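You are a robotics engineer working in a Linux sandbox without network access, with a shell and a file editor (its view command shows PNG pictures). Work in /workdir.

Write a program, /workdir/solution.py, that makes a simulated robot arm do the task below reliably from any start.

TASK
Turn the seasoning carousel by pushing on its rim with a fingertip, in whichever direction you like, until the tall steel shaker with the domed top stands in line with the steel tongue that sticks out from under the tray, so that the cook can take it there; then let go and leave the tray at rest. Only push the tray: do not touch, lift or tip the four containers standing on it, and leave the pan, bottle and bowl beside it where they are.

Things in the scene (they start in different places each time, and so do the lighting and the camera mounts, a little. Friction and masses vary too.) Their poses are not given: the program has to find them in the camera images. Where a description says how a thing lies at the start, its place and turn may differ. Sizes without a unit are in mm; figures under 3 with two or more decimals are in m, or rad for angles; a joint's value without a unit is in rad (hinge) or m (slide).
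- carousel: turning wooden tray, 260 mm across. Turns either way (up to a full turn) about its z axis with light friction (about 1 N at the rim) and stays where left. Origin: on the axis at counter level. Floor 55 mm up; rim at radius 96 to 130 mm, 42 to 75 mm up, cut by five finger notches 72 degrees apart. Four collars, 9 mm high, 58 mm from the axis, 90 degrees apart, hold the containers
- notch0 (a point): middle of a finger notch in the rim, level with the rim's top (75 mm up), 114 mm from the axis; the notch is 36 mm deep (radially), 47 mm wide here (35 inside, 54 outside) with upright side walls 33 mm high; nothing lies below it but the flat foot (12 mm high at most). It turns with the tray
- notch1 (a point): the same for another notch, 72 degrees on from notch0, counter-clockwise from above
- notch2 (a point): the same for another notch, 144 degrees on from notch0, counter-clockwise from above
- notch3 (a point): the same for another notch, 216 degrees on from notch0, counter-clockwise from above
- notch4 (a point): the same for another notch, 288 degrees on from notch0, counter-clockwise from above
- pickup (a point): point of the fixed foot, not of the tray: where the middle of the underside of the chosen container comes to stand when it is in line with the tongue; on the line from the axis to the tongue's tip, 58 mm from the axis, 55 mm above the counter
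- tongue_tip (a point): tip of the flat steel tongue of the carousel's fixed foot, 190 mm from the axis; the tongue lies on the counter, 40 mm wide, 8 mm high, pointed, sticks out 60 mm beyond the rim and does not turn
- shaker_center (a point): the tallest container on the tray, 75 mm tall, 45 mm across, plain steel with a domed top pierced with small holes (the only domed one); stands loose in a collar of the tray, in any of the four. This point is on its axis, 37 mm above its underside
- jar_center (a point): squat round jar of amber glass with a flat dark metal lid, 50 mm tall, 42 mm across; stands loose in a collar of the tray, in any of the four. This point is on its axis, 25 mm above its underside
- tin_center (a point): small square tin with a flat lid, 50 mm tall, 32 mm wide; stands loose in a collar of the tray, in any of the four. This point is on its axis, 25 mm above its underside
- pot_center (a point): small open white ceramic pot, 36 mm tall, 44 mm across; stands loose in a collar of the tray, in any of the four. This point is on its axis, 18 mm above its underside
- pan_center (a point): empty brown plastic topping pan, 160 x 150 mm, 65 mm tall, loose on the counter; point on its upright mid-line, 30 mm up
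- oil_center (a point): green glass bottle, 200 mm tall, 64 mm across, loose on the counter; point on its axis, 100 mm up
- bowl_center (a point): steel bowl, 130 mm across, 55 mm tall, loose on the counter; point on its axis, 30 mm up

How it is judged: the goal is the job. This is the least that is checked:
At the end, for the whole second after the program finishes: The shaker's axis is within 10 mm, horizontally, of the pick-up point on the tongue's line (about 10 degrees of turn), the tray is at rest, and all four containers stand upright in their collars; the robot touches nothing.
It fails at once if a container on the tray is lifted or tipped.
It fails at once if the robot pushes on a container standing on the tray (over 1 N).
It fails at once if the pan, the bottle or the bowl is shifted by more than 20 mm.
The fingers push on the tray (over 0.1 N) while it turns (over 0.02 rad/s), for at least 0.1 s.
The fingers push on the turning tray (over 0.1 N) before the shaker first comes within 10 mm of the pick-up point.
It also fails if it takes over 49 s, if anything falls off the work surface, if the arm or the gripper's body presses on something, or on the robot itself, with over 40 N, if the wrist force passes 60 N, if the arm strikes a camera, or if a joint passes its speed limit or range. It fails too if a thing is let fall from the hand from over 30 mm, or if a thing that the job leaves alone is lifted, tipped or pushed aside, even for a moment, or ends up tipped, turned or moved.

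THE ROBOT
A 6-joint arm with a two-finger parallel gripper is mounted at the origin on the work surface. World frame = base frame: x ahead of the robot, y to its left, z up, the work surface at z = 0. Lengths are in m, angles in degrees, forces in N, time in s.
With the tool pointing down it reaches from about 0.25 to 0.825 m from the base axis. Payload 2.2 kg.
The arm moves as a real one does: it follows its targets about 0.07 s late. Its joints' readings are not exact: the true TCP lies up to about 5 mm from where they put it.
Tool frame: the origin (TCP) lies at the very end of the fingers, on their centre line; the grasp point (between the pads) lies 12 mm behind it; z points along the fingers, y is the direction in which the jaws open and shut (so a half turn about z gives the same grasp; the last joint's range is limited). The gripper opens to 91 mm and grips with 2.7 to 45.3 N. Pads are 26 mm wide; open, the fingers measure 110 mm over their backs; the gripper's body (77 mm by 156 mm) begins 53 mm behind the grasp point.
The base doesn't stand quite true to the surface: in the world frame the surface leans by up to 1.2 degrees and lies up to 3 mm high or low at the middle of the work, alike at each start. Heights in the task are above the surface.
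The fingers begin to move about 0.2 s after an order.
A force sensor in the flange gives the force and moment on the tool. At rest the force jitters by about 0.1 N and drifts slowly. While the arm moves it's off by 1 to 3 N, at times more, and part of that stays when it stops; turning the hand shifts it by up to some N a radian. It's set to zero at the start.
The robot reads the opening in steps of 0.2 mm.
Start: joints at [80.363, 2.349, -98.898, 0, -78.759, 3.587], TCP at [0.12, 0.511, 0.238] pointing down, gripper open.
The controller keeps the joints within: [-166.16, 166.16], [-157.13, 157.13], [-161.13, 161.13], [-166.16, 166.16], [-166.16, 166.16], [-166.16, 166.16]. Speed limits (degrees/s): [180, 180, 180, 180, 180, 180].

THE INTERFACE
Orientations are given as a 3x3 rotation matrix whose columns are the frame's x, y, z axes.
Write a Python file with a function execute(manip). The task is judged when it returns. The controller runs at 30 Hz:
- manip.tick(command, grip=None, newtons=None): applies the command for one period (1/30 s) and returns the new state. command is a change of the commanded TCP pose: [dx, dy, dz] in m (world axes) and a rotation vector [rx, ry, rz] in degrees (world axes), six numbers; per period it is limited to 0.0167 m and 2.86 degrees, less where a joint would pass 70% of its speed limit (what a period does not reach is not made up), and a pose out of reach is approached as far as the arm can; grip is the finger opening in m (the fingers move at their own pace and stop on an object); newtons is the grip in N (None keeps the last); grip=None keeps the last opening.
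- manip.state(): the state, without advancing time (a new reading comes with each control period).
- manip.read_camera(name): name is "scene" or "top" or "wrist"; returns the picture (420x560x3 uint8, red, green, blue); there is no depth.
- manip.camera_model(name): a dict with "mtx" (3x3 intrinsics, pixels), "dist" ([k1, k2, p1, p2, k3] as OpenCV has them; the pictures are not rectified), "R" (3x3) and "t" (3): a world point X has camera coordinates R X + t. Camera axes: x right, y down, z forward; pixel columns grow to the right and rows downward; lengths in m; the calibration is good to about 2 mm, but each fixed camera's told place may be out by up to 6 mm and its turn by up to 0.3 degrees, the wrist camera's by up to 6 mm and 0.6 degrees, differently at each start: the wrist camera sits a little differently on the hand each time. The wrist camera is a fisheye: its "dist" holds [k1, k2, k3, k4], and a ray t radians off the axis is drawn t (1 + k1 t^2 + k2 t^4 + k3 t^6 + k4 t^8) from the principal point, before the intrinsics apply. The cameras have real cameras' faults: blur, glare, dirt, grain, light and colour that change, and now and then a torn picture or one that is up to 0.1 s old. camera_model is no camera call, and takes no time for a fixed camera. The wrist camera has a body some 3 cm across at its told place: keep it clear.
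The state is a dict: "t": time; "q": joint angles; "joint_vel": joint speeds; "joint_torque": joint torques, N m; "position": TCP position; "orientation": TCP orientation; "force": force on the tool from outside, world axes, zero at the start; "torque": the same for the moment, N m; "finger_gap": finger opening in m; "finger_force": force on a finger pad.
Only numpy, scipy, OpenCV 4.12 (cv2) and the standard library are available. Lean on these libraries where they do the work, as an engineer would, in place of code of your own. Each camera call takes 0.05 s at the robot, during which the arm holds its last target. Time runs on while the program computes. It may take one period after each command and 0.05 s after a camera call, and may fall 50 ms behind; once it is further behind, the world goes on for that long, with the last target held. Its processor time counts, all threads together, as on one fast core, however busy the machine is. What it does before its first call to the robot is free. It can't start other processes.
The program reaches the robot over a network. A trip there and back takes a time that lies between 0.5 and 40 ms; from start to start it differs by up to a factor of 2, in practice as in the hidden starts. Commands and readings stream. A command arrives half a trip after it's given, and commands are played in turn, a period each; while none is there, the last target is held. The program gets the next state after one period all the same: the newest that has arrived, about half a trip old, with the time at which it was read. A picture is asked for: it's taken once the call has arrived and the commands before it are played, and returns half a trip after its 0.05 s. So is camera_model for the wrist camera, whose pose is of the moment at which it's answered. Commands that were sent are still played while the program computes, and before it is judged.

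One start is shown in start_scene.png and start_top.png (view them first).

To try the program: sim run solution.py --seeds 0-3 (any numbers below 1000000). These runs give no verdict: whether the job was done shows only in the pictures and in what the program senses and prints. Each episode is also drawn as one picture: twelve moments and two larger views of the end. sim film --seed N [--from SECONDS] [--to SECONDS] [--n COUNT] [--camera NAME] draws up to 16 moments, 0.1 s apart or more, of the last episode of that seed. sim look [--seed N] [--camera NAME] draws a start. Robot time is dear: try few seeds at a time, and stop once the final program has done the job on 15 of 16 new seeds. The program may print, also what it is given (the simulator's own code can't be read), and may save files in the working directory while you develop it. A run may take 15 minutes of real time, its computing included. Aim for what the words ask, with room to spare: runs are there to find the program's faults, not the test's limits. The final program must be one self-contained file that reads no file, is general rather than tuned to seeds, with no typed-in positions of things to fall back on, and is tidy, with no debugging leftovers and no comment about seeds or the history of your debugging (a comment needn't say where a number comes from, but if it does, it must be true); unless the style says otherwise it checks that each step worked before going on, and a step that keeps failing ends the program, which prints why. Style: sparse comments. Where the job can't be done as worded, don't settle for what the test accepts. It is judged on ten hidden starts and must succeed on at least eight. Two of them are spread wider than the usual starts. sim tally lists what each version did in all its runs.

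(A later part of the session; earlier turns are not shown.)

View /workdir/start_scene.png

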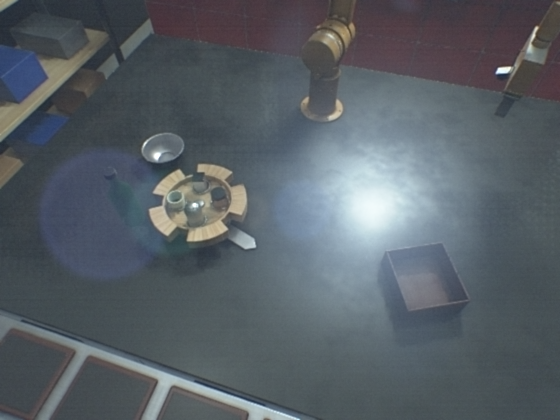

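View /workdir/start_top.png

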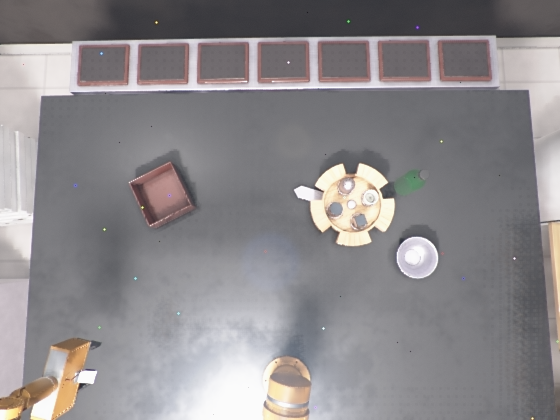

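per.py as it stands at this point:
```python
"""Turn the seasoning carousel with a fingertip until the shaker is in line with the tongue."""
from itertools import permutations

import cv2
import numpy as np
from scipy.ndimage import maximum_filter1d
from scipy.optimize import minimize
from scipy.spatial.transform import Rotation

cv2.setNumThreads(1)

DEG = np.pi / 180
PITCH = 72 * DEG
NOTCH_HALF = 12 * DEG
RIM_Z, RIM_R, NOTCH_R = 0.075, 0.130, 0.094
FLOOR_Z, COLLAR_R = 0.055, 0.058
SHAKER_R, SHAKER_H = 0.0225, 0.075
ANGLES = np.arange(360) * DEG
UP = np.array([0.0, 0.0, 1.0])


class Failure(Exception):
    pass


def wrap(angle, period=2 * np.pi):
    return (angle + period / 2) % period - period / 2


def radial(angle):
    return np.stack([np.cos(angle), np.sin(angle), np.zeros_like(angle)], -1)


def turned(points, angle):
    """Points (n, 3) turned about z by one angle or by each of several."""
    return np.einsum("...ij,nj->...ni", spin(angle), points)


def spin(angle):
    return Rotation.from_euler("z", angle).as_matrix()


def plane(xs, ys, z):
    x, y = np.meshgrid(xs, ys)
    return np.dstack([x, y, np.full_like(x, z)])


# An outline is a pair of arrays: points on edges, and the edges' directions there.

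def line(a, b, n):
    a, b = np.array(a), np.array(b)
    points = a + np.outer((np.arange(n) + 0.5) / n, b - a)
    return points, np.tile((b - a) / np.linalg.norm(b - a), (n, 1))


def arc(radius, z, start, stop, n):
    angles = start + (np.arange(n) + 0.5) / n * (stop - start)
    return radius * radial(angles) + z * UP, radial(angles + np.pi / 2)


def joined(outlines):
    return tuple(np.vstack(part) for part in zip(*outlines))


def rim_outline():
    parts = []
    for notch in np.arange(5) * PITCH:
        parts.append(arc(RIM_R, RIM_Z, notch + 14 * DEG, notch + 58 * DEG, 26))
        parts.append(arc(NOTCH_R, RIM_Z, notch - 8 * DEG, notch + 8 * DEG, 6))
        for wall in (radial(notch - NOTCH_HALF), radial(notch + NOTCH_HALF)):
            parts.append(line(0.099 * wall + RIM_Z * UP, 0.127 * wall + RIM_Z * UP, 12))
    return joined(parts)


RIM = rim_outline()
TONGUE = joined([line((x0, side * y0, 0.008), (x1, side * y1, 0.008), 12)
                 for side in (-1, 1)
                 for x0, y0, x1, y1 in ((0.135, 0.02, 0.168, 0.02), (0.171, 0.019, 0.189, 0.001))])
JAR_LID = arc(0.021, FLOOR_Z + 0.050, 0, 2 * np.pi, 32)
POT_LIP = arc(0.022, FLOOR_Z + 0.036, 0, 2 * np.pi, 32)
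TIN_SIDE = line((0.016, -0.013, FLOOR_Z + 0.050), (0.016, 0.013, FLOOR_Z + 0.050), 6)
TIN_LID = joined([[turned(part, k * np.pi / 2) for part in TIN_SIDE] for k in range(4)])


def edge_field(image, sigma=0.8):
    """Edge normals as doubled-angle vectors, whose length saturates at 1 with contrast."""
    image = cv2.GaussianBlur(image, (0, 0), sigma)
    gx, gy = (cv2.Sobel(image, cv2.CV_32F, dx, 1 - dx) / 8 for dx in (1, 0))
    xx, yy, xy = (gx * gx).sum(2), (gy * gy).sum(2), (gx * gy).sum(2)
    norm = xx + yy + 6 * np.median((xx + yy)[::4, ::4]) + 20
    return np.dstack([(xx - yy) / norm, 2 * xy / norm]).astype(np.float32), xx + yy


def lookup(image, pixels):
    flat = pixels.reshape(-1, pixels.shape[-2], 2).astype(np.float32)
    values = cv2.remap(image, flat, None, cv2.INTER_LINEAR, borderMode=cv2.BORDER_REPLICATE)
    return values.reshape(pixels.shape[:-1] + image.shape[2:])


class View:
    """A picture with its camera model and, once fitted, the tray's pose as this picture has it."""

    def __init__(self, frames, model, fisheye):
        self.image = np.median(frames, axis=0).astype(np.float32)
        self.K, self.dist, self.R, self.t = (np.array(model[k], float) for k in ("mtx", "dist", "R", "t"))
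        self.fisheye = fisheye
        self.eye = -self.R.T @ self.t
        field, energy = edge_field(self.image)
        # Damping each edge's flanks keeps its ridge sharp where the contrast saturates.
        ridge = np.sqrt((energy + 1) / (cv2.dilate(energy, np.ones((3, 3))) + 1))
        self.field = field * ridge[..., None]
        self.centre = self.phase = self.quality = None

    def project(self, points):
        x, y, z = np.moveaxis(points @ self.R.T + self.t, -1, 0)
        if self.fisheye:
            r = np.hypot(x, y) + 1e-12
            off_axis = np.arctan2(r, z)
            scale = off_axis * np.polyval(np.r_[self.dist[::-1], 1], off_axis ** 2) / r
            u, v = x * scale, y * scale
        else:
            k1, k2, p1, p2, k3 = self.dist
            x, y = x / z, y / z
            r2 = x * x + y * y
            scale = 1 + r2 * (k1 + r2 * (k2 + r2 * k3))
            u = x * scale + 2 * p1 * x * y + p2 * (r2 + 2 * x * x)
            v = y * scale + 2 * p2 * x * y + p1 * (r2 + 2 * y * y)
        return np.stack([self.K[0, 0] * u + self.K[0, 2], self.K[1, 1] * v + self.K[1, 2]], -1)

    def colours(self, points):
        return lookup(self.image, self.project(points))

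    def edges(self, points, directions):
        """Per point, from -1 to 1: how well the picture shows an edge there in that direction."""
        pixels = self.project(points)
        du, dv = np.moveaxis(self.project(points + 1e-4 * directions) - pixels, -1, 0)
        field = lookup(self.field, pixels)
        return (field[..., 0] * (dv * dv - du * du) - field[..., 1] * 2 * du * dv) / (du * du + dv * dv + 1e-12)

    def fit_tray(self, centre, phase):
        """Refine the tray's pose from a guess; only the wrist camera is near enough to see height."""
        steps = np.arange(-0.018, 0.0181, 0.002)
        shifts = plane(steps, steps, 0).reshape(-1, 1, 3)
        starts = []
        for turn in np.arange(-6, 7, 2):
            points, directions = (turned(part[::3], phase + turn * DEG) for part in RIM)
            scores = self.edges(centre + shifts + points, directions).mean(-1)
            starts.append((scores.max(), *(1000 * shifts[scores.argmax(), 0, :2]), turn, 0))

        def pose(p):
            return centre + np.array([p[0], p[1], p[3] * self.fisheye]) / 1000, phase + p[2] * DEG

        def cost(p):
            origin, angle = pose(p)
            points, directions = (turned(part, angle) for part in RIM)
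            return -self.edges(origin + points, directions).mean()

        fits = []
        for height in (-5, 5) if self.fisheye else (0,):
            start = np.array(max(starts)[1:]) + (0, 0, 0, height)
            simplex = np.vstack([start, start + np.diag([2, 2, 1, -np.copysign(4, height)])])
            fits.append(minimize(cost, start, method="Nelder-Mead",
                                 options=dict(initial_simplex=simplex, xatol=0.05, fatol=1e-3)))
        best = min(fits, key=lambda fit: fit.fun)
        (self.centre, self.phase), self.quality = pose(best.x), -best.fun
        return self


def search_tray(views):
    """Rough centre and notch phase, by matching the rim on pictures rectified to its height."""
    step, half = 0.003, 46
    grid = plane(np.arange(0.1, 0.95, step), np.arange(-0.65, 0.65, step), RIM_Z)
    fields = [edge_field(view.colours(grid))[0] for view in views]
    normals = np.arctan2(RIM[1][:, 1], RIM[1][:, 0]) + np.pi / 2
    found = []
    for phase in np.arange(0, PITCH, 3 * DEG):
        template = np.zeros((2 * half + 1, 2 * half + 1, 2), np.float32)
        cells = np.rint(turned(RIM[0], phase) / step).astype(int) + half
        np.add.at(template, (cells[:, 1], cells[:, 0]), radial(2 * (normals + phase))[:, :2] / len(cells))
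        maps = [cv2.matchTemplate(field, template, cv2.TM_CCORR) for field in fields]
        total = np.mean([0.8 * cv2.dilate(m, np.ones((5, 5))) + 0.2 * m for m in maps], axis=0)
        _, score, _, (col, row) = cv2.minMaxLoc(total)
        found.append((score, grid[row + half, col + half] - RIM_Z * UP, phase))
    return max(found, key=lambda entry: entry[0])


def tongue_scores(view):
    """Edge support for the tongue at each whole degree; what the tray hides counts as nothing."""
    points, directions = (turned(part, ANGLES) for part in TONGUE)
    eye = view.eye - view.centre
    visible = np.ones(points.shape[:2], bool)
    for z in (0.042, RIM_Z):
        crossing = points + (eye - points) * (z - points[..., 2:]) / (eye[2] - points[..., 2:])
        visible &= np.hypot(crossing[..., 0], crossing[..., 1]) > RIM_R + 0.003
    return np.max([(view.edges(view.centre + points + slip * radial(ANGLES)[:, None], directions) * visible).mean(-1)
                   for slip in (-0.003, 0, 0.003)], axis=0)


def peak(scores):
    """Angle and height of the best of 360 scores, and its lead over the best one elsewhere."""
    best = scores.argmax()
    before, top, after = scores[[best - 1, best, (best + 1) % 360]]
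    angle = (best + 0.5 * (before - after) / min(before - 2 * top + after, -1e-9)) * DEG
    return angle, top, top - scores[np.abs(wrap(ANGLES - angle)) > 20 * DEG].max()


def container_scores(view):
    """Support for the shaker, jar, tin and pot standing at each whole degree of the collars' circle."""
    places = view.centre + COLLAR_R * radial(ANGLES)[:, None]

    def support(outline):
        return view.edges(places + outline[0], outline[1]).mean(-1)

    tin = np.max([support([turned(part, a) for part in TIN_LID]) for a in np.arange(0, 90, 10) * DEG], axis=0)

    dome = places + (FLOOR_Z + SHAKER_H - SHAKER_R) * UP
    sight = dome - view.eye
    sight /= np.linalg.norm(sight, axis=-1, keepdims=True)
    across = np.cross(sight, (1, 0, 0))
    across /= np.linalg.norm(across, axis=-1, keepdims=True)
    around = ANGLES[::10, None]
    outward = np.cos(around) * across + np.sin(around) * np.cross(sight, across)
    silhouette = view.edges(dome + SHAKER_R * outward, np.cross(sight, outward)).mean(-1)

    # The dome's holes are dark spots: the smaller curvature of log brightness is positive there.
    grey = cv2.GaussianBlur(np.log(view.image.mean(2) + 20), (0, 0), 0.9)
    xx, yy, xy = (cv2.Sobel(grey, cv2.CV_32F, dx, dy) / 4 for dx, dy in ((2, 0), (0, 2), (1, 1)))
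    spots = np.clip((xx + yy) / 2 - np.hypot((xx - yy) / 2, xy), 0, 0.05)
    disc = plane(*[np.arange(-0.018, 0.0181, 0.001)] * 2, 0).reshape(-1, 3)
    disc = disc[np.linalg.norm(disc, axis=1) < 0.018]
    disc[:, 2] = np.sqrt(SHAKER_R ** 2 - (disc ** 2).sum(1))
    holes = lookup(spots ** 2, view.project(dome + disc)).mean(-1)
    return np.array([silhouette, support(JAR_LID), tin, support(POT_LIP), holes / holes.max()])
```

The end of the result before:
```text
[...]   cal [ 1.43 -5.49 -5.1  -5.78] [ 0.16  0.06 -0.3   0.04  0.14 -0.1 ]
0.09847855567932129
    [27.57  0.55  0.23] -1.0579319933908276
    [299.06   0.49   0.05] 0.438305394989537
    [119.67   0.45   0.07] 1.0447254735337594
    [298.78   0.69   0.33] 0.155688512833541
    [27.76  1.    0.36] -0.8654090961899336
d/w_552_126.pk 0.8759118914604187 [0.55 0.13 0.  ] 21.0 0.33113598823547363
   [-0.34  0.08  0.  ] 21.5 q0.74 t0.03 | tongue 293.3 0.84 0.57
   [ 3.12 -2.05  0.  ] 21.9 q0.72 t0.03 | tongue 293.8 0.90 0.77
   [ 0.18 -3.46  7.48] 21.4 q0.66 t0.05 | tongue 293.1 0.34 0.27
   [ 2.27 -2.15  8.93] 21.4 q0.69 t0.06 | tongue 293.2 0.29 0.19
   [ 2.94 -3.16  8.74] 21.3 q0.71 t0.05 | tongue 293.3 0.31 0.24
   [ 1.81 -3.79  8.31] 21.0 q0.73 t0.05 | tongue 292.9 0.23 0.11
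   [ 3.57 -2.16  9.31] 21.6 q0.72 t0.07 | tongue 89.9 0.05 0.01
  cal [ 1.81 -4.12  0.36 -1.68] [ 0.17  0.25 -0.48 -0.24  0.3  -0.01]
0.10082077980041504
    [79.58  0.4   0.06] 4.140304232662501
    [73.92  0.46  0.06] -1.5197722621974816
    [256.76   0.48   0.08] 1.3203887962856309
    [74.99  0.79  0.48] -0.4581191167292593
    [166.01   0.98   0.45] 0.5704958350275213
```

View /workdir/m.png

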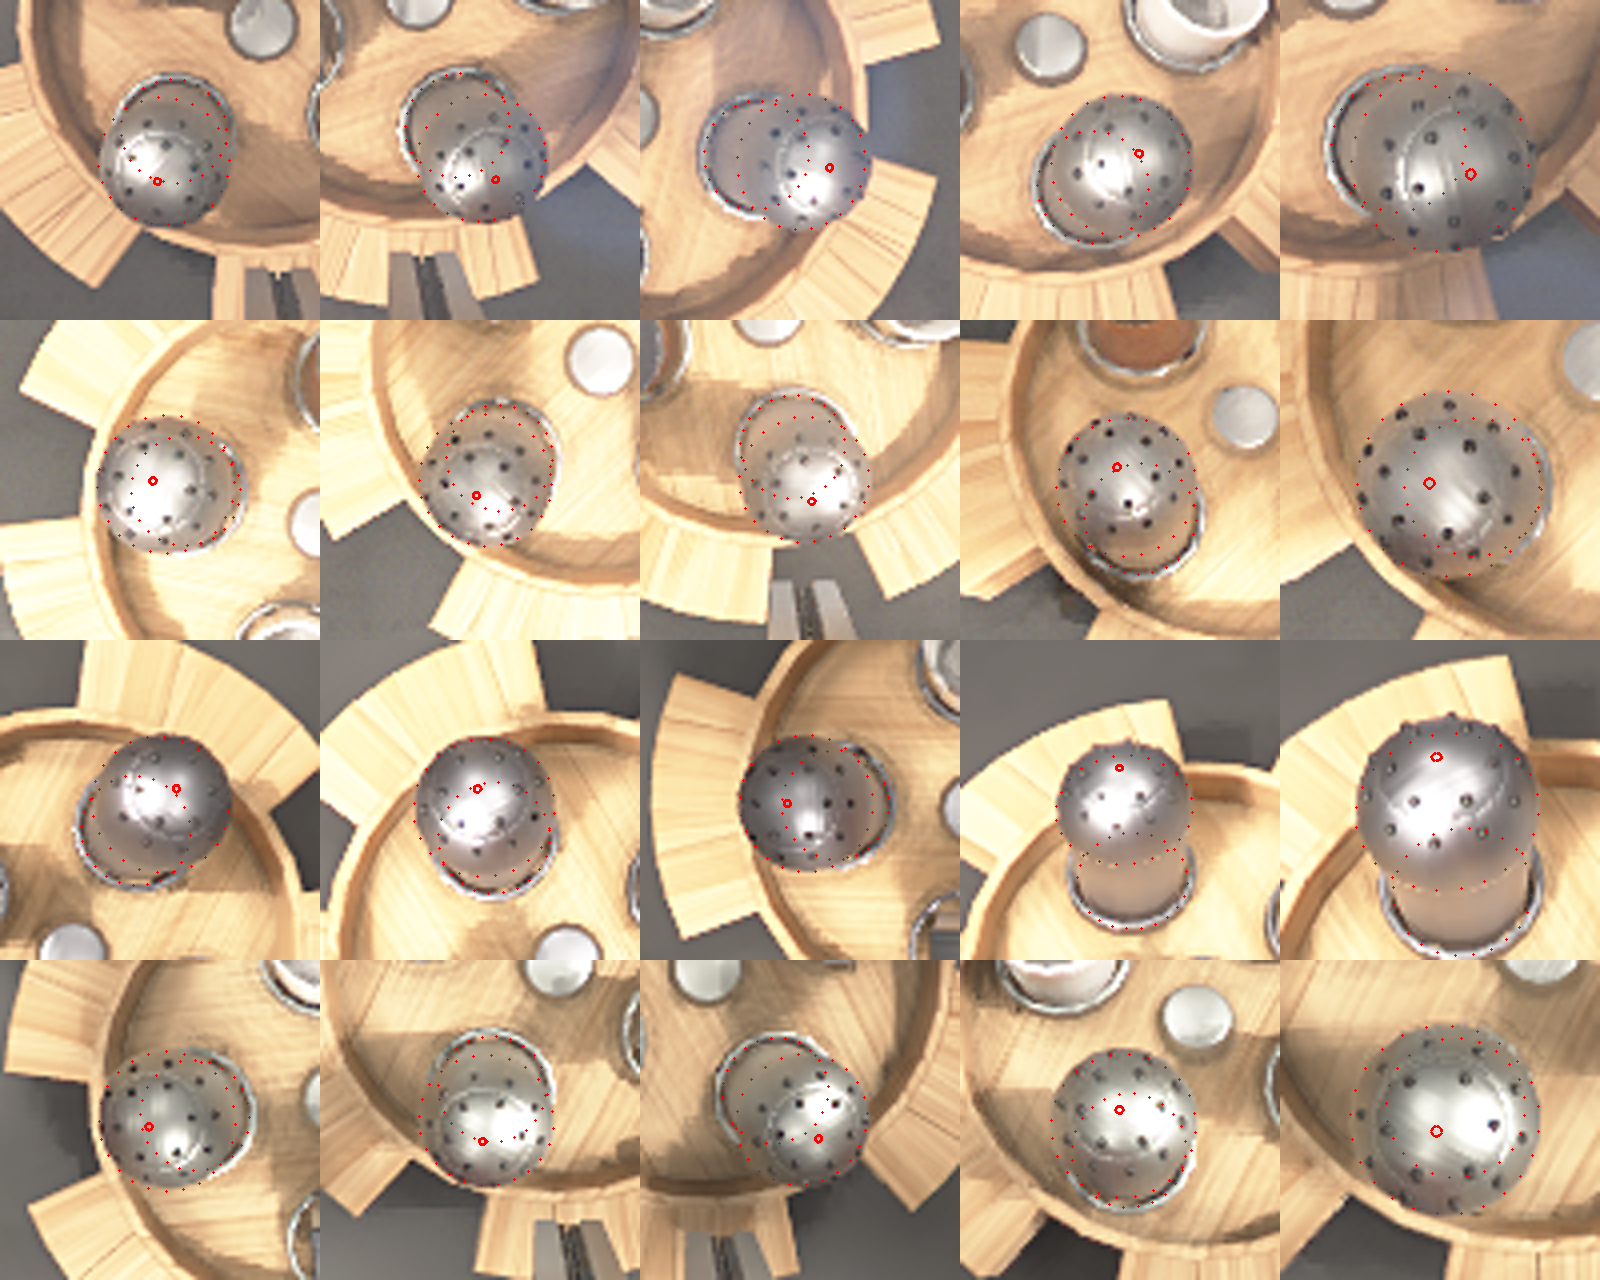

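```bash
cd /workdir; python3 - <<'E'
s=open('per.py').read()
s=s.replace('''ANGLES = np.arange(360) * DEG
UP = np.array([0.0, 0.0, 1.0])
''','''BOTTLE_R = 0.032
ANGLES = np.arange(360) * DEG
UP = np.array([0.0, 0.0, 1.0])

BODY_HALF = np.array([0.039, 0.078])
TRAVEL_Z, LOOK_Z, HOVER_Z, PUSH_Z = 0.26, 0.165, 0.098, 0.058
LOOK_R, PUSH_R = 0.08, 0.116
SLACK = 6 * DEG  # the finger's travel from the middle of a notch to its wall
TOLERANCE = 3 * DEG
MAX_STROKES, LAST_STROKE_TIME = 4, 35.0
''')
s=s.replace('''def turned(points, angle):
    """Points (n, 3) turned about z by one angle or by each of several."""
    return np.einsum("...ij,nj->...ni", spin(angle), points)


def spin(angle):
    return Rotation.from_euler("z", angle).as_matrix()
''','''def spin(angle):
    return Rotation.from_euler("z", angle).as_matrix()


def turned(points, angle):
    """Points (n, 3) turned about z by one angle or by each of several."""
    return np.einsum("...ij,nj->...ni", spin(angle), points)
''')
s=s.replace('''def edge_field(image, sigma=0.8):
    """Edge normals as doubled-angle vectors, whose length saturates at 1 with contrast."""
    image = cv2.GaussianBlur(image, (0, 0), sigma)''','''def edge_field(image):
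    """Edge normals as doubled-angle vectors that saturate at length 1, and the gradient energy."""
    image = cv2.GaussianBlur(image, (0, 0), 0.8)''')
s=s.replace('''def container_scores(view):
    """Support for the shaker, jar, tin and pot standing at each whole degree of the collars' circle."""
    places = view.centre + COLLAR_R * radial(ANGLES)[:, None]
''','''def container_scores(view, angles):
    """Support for the shaker, the jar, the tin and the pot standing at each of the angles."""
    places = view.centre + COLLAR_R * radial(angles)[:, None]
''')
s=s.replace('''    return np.array([silhouette, support(JAR_LID), tin, support(POT_LIP), holes / holes.max()])
''','''    return np.array([silhouette + holes / (holes.max() + 1e-9), support(JAR_LID), tin, support(POT_LIP)])
''')
s=s.replace("from scipy.ndimage import maximum_filter1d\n","")
s+='''

def identify_shaker(views):
    """The shaker's angle in the best arrangement of the containers, and its lead over any other."""
    # Four collars against five notches: each collar lies a multiple of 18 degrees from a notch.
    angles = views[-1].phase + np.arange(20) * 18 * DEG
    shaker, *others = np.mean([container_scores(view, angles) for view in views], axis=0)
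    totals = shaker + np.max([sum(np.roll(scores, -5 * slot) for scores, slot in zip(others, slots))
                              for slots in permutations((1, 2, 3))], axis=0)
    second, best = np.argsort(totals)[-2:]
    return angles[best], totals[best] - totals[second]


def find_bottle(views):
    """The place over which a column looks greener than its surroundings in all the views."""
    grid = plane(np.arange(0.0, 1.0, 0.006), np.arange(-0.75, 0.75, 0.006), 0)
    maps = []
    for view in views:
        for z in (0.03, 0.07, 0.11):
            colours = view.colours(grid + z * UP) + 10
            red, green, blue = np.moveaxis(colours / np.median(colours[::4, ::4], axis=(0, 1)), -1, 0)
            greenness = np.clip(np.log(green / np.maximum(red, blue)), 0, 0.3).astype(np.float32)
            maps.append(cv2.blur(greenness, (9, 9)) - cv2.blur(greenness, (31, 31)))
    _, score, _, (col, row) = cv2.minMaxLoc(np.mean(maps, axis=0))
    if score < 0.025:
        raise Failure("cannot see the bottle, so cannot keep the hand clear of it")
    return grid[row, col]


class Robot:
    """Keeps the hand pointing down; a pose is (x, y, z, yaw), the yaw being that of the camera's side."""

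    def __init__(self, manip):
        self.manip = manip
        self.state = manip.state()
        side = self.state["orientation"][:, 0]
        self.target = np.r_[self.state["position"], np.arctan2(side[1], side[0])]

    def step(self, pose):
        change = pose - self.target
        self.state = self.manip.tick(np.r_[change[:3], 0, 0, wrap(change[3]) / DEG], grip=0.0)
        self.target = pose

    def wait(self, seconds):
        for _ in range(round(30 * seconds)):
            self.step(self.target)

    def follow(self, path, seconds, force_limit):
        """Run along path(0..1); on a sudden force, step back along it and return False."""
        poses, forces = [self.target], [self.state["force"]]
        for share in (1 - np.cos(np.linspace(0, np.pi, int(30 * seconds) + 2)[1:])) / 2:
            self.step(path(share))
            poses.append(self.target)
            forces.append(self.state["force"])
            # The sensor drifts as the hand turns, so only the change over half a second counts.
            if np.linalg.norm(forces[-1] - forces[-15:][0]) > force_limit:
                for pose in poses[::-1][:15]:
                    self.step(pose)
                return False
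        return True

    def settle(self):
        self.wait(0.3)
        if np.linalg.norm(self.state["position"] - self.target[:3]) > 0.008:
            raise Failure("the arm did not get to where it was sent")

    def view(self, camera):
        frames = [self.manip.read_camera(camera) for _ in range(3)]
        return View(frames, self.manip.camera_model(camera), camera == "wrist")


class Job:
    """Places around the tray are (bearing, radius, height), the wrist camera facing the axis."""

    def __init__(self, manip):
        self.robot = Robot(manip)
        self.centre = self.near_side = self.place = None
        self.phase = self.tongue = self.bottle = None
        self.camera_shift = np.zeros(3)
        self.seen_height = 0.0

    def pose(self, place):
        bearing, radius, height = place
        return np.r_[self.centre + radius * radial(bearing) + height * UP, bearing - np.pi]

    def try_move(self, place, speed=0.15, turn_rate=50 * DEG, force_limit=15.0):
        start, change = self.place, np.array(place) - self.place
        offset = self.robot.target - self.pose(start)
        offset[3] = wrap(offset[3])
        seconds = max(abs(change[0]) / turn_rate, np.hypot(*change[1:]) / speed, 0.4)
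        self.place = np.array(place)
        return self.robot.follow(lambda share: self.pose(start + share * change) + (1 - share) * offset,
                                 seconds, force_limit)

    def move(self, place, **limits):
        if not self.try_move(place, **limits):
            raise Failure("the hand met unexpected resistance")

    def look(self):
        self.robot.settle()
        expected = self.centre + spin(self.place[0]) @ self.camera_shift
        expected[2] = self.seen_height
        for _ in range(3):
            view = self.robot.view("wrist").fit_tray(expected, self.phase)
            if view.quality > 0.35:
                self.phase = view.phase
                return view
        raise Failure("the wrist camera cannot make out the tray's rim")

    def look_from(self, bearing):
        self.move((bearing, LOOK_R, LOOK_Z))
        return self.look()

    def find_tray(self):
        for _ in range(4):
            views = [self.robot.view(camera) for camera in ("top", "scene")]
            score, self.centre, self.phase = search_tray(views)
            if score > 0.4:
                self.near_side = np.arctan2(self.centre[1], self.centre[0]) + np.pi
                return [view.fit_tray(self.centre, self.phase) for view in views]
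            self.robot.wait(0.3)
        raise Failure("cannot find the carousel")

    def approach(self, bearing):
        self.place = np.array([bearing, LOOK_R, TRAVEL_Z])
        start = self.robot.target
        change = self.pose(self.place) - start
        change[3] = wrap(change[3])
        seconds = max(np.linalg.norm(change[:3]) / 0.25, abs(change[3]) / (45 * DEG), 0.5)
        if not self.robot.follow(lambda share: start + share * change, seconds, 20.0):
            raise Failure("the hand met something on its way to the carousel")

    def survey(self):
        """Locate the tray, the tongue and the bottle; returns the wrist views."""
        fixed = self.find_tray()
        bearings = self.near_side + np.array([60, 0, -60]) * DEG
        self.approach(bearings[0])
        close = [self.look_from(bearing) for bearing in bearings]

        # The wrist camera's mounting error turns with the hand; the tray's centre does not.
        design = np.vstack([np.hstack([np.eye(2), spin(bearing)[:2, :2]]) for bearing in bearings])
        seen = np.concatenate([view.centre[:2] for view in close])
        solution = np.linalg.lstsq(design, seen, rcond=None)[0]
        if np.abs(design @ solution - seen).max() > 0.003:
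            raise Failure("the wrist views disagree on where the tray is")
        self.seen_height = np.mean([view.centre[2] for view in close])
        # The height seen is partly the counter's and partly the camera's own error.
        self.centre = np.r_[solution[:2], self.seen_height / 2]
        self.camera_shift = np.r_[solution[2:], 0]

        usable = [view for view in fixed if view.quality > 0.3] + close
        self.tongue, _, lead = peak(np.mean([tongue_scores(view) for view in usable], axis=0))
        if lead < 0.08:
            raise Failure("cannot tell where the tongue points")
        self.bottle = find_bottle(fixed + close)
        return close

    def find_shaker(self, views):
        for attempt in range(4):
            if attempt:
                towards_base = np.copysign(40 * DEG, self.near_side - self.place[0])
                views = views + [self.look_from(self.place[0] + towards_base)]
            angle, lead = identify_shaker(views)
            if lead > (0.35 if len(views) < 3 else 0.2):
                return angle
        raise Failure("cannot tell which container is the shaker")

    def room(self, bearing):
        """The least of the margins to the bottle, the reach and the last joint's range, in m."""
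        tip = self.pose((bearing, PUSH_R, 0))[:3]
        bottle = np.abs(spin(bearing).T @ (self.bottle - tip))[:2]
        reach = np.hypot(tip[0], tip[1])
        wrist = bearing - np.pi - self.near_side + np.pi - wrap(np.arctan2(tip[1], tip[0]) - self.near_side + np.pi)
        return min(np.linalg.norm(np.maximum(bottle - BODY_HALF, 0)) - BOTTLE_R - 0.03,
                   reach - 0.27, 0.80 - reach, (150 * DEG - abs(wrist)) * PUSH_R)

    def plan(self, shaker):
        """The notch's bearing and the turn of the next stroke, which may be only part of the way."""
        shortest = wrap(self.tongue - shaker)
        options = []
        for notch in self.near_side + wrap(self.phase + np.arange(5) * PITCH - self.near_side):
            if abs(wrap(notch - shaker)) < 50 * DEG:
                continue  # the gripper's body comes lower than the shaker's top
            for turn in (shortest, shortest - np.copysign(2 * np.pi, shortest)):
                travel = np.linspace(0, turn, 40)
                rooms = np.minimum.accumulate([self.room(notch + t + np.sign(t) * SLACK) for t in travel])
                last = np.count_nonzero(rooms > 0) - 1
                complete = last == len(travel) - 1
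                if complete or (last > 0 and abs(travel[last]) > 20 * DEG):
                    cost = abs(turn) + (not complete) * (2 + abs(turn - travel[last])) - 5 * min(rooms[last], 0.1)
                    options.append((cost, notch, travel[last]))
        if not options:
            raise Failure("no notch can be pushed with the hand clear of the shaker and the bottle")
        return min(options)[1:]

    def enter(self, notch):
        """Lower the closed fingers into the notch, aiming afresh from just above it."""
        self.move((notch, PUSH_R, LOOK_Z))
        for _ in range(2):
            self.move((notch, PUSH_R, HOVER_Z))
            view = self.look()
            self.centre[:2] = (view.centre - spin(notch) @ self.camera_shift)[:2]
            notch += wrap(self.phase - notch, PITCH)
            self.move((notch, PUSH_R, HOVER_Z - 0.008))
            if self.try_move((notch, PUSH_R, PUSH_Z), speed=0.022, force_limit=6.0):
                self.robot.settle()
                return
        raise Failure("the fingers do not go into the notch")

    def push(self, turn):
        """Sweep nearly all the way, then close the rest on the tray's measured angle."""
        way, goal = np.sign(turn), self.phase + turn
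        self.move(self.place + (way * SLACK, 0, 0), turn_rate=10 * DEG)
        advance = way * max(abs(turn) - 5 * DEG, 0)
        for _ in range(4):
            self.move(self.place + (advance, 0, 0), turn_rate=25 * DEG, force_limit=10.0)
            self.phase += advance
            self.look()
            advance = goal - self.phase
            if way * advance < 0.7 * DEG:
                return
            if abs(advance) > 12 * DEG:
                break
        raise Failure("the tray does not follow the finger")

    def leave(self):
        notch = self.place[0] + wrap(self.phase - self.place[0], PITCH)
        self.move((notch, PUSH_R, PUSH_Z))
        self.move((notch, PUSH_R, LOOK_Z), speed=0.1)

    def run(self):
        shaker = self.find_shaker(self.survey())
        strokes = 0
        while abs(wrap(self.tongue - shaker)) > TOLERANCE:
            if strokes == MAX_STROKES or self.robot.state["t"] > LAST_STROKE_TIME:
                raise Failure(f"out of time or tries, {wrap(self.tongue - shaker) / DEG:.0f} degrees from the line")
            notch, turn = self.plan(shaker)
            print(f"turning by {turn / DEG:.1f} degrees with the notch at {wrap(notch) / DEG:.0f}")
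            self.enter(notch)
            self.push(turn)
            self.leave()
            shaker = self.find_shaker([self.look_from(self.place[0])])
            strokes += 1
        before = self.phase
        if abs(self.look().phase - before) > DEG:
            raise Failure("the tray is still turning")
        print(f"done: the shaker is {wrap(shaker - self.tongue) / DEG:.1f} degrees from the tongue's line")


def execute(manip):
    try:
        Job(manip).run()
    except Failure as reason:
        print(f"stopped: {reason}")
'''
s=s.replace("wrist = bearing - np.pi - self.near_side + np.pi - wrap(np.arctan2(tip[1], tip[0]) - self.near_side + np.pi)","wrist = bearing - self.near_side - wrap(np.arctan2(tip[1], tip[0]) + np.pi - self.near_side)")
open('solution.py','w').write(s)
E
cat > devtail.py <<'E'

import pickle as _pk
_L=dict(views=[],states=[])
_v=Robot.view
def _view(self,camera):
    frames=[self.manip.read_camera(camera) for _ in range(3)]; mo=self.manip.camera_model(camera)
    _L['views'].append((camera,frames,mo,self.state['t'])); return View(frames,mo,camera=='wrist')
Robot.view=_view
_s=Robot.step
def _step(self,p):
    _s(self,p); s=self.state; _L['states'].append(np.r_[s['t'],p,s['position'],s['force'],s['q']])
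Robot.step=_step
_f=View.fit_tray
_Q=[]
def _fit(self,c,p):
    r=_f(self,c,p); _Q.append('%.2f/%.1f'%(self.quality,self.phase/DEG)); return r
View.fit_tray=_fit
_i=identify_shaker
def identify_shaker(v):
    r=_i(v); print('  shaker %.1f lead %.2f'%(wrap(r[0])/DEG,r[1])); return r
_p=peak
def peak(s):
    r=_p(s); print('  tongue %.1f %.2f lead %.2f'%(wrap(r[0])/DEG,r[1],r[2])); return r
def execute(manip):
    j=Job(manip)
    try: j.run()
    except Failure as e: print('stopped',e)
    print('  c',np.round(j.centre,3),'shift',np.round(j.camera_shift*1000,1),'bottle',j.bottle,' '.join(_Q))
    _L.update(c=j.centre,tongue=j.tongue,bottle=j.bottle,phase=j.phase)
    n='d/r_%d_%d.pk'%(j.centre[0]*1e4,j.centre[1]*1e4); print('  ',n); _pk.dump(_L,open(n,'wb'))
E
cat > t3.py <<'E'
from solution import *
import solution,pickle,glob,time
mm=cv2.minMaxLoc
for f in sorted(glob.glob('d/w_*')):
  o=pickle.load(open(f,'rb'))
  F=[View(*o[n],False) for n in ('top','scene')]
  sc,c,ph=search_tray(F)
  W=[View(w[0],w[1],True).fit_tray(c,ph) for w in o['w'][:3]]
  print(identify_shaker(W),[round(identify_shaker([w])[1],2) for w in W])
  def spy(a):
    r=mm(a); b=a.copy(); cv2.circle(b,r[3],25,0,-1); print('  bottle',r[1],b.max()); return r
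  cv2.minMaxLoc=spy; t=time.time();print(find_bottle(F+W),time.time()-t,find_bottle(F)); cv2.minMaxLoc=mm
E
python3 t3.py
```

```text
(np.float64(3.331783272512134), np.float64(1.1542677740921936)) [np.float64(0.94), np.float64(1.2), np.float64(1.28)]
  bottle 0.08194301277399063 0.013824063
  bottle 0.16270484030246735 0.00405682
[ 0.66  -0.414  0.   ] 0.03575944900512695 [ 0.66  -0.414  0.   ]
(np.float64(2.509882519786098), np.float64(1.2707500114771326)) [np.float64(1.35), np.float64(1.2), np.float64(1.11)]
  bottle 0.09141189604997635 0.034319725
  bottle 0.10029380768537521 0.0016871755
[ 0.624 -0.426  0.   ] 0.039112091064453125 [ 0.618 -0.426  0.   ]
(np.float64(6.781321428949068), np.float64(0.9810572601292837)) [np.float64(0.56), np.float64(0.97), np.float64(1.32)]
  bottle 0.11916561424732208 0.03612746
  bottle 0.16165341436862946 0.004226009
[ 0.63  -0.438  0.   ] 0.03769350051879883 [ 0.63  -0.438  0.   ]
(np.float64(2.8856647642966102), np.float64(1.0151221879025762)) [np.float64(1.11), np.float64(0.99), np.float64(0.71)]
  bottle 0.06793950498104095 0.01983136
  bottle 0.12532278895378113 0.0059205405
[ 0.702 -0.462  0.   ] 0.03427743911743164 [ 0.702 -0.462  0.   ]
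```

```bash
cd /workdir; sed -i 's/find_bottle(fixed + close)/find_bottle(fixed + [close[1]])/' solution.py; cat solution.py devtail.py > dev.py; sim run dev.py --seeds 0-2
```

```text
seed 0: ran (22.84 s, 1.26 s of it while the program computed)
  peaks (forces smoothed over 0.04 s; joint_speed as a share of its limit): {'wrist_N': 1.97, 'joint_speed': 0.5}
  printed:
      tongue -37.2 0.53 lead 0.46
      shaker 16.3 lead 1.01
    turning by -53.4 degrees with the notch at -164
      shaker -37.7 lead 1.24
    done: the shaker is -0.5 degrees from the tongue's line
      c [0.555 0.042 0.003] shift [ 5.  -0.4  0. ] bottle [ 0.666 -0.396  0.   ] 0.75/52.4 0.61/52.7 0.61/53.2 0.58/51.7 0.53/52.3 0.61/53.0 0.52/3.7 0.50/1.2 0.52/-2.4 0.54/-1.7 0.54/-1.7
       d/r_5551_421.pk
seed 1: ran (24.37 s, 1.12 s of it while the program computed)
  peaks (forces smoothed over 0.04 s; joint_speed as a share of its limit): {'wrist_N': 1.98, 'joint_speed': 0.5}
  printed:
      tongue 57.7 0.56 lead 0.49
      shaker -81.1 lead 0.80
    turning by 138.7 degrees with the notch at 135
      shaker 58.5 lead 0.79
    done: the shaker is 0.8 degrees from the tongue's line
      c [ 0.552 -0.017  0.002] shift [ 4.4 -5.2  0. ] bottle [ 0.66  -0.438  0.   ] 0.65/62.6 0.81/63.3 0.72/62.9 0.70/63.0 0.73/62.9 0.67/63.5 0.63/197.2 0.64/202.7 0.78/202.5 0.78/202.4
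       d/r_5516_-171.pk
seed 2: ran (21.84 s, 1.11 s of it while the program computed)
  peaks (forces smoothed over 0.04 s; joint_speed as a share of its limit): {'wrist_N': 2.19, 'joint_speed': 0.49}
  printed:
      tongue -51.9 0.49 lead 0.42
      shaker -114.3 lead 1.29
    turning by 62.4 degrees with the notch at 156
      shaker -51.4 lead 1.03
    done: the shaker is 0.5 degrees from the tongue's line
      c [ 0.53  -0.039  0.002] shift [6.4 0.9 0. ] bottle [ 0.648 -0.432  0.   ] 0.73/12.1 0.58/12.1 0.74/11.6 0.74/11.6 0.74/11.7 0.74/11.7 0.70/69.0 0.69/74.5 0.77/74.6 0.77/74.6
       d/r_5296_-391.pk
seed 0 drawn, picture: /workdir/pics/film_9_0.png
seed 1 drawn, picture: /workdir/pics/film_9_1.png
seed 2 drawn, picture: /workdir/pics/film_9_2.png
3 run
```

View /workdir/pics/film_9_1.png

```bash
cd /workdir; cat > t4.py <<'E'
from solution import *
import pickle,sys
rows=[]
for f in sys.argv[1:]:
  o=pickle.load(open(f,'rb')); V=o['views']
  rows.append(np.hstack([V[i][1][0][:300,100:480] for i in (3,5,6,-3,-1)]))
cv2.imwrite('m.png',np.vstack(rows)[...,::-1])
E
python3 t4.py d/r_5551_421.pk d/r_5516_-171.pk d/r_5296_-391.pk
```

View /workdir/m.png

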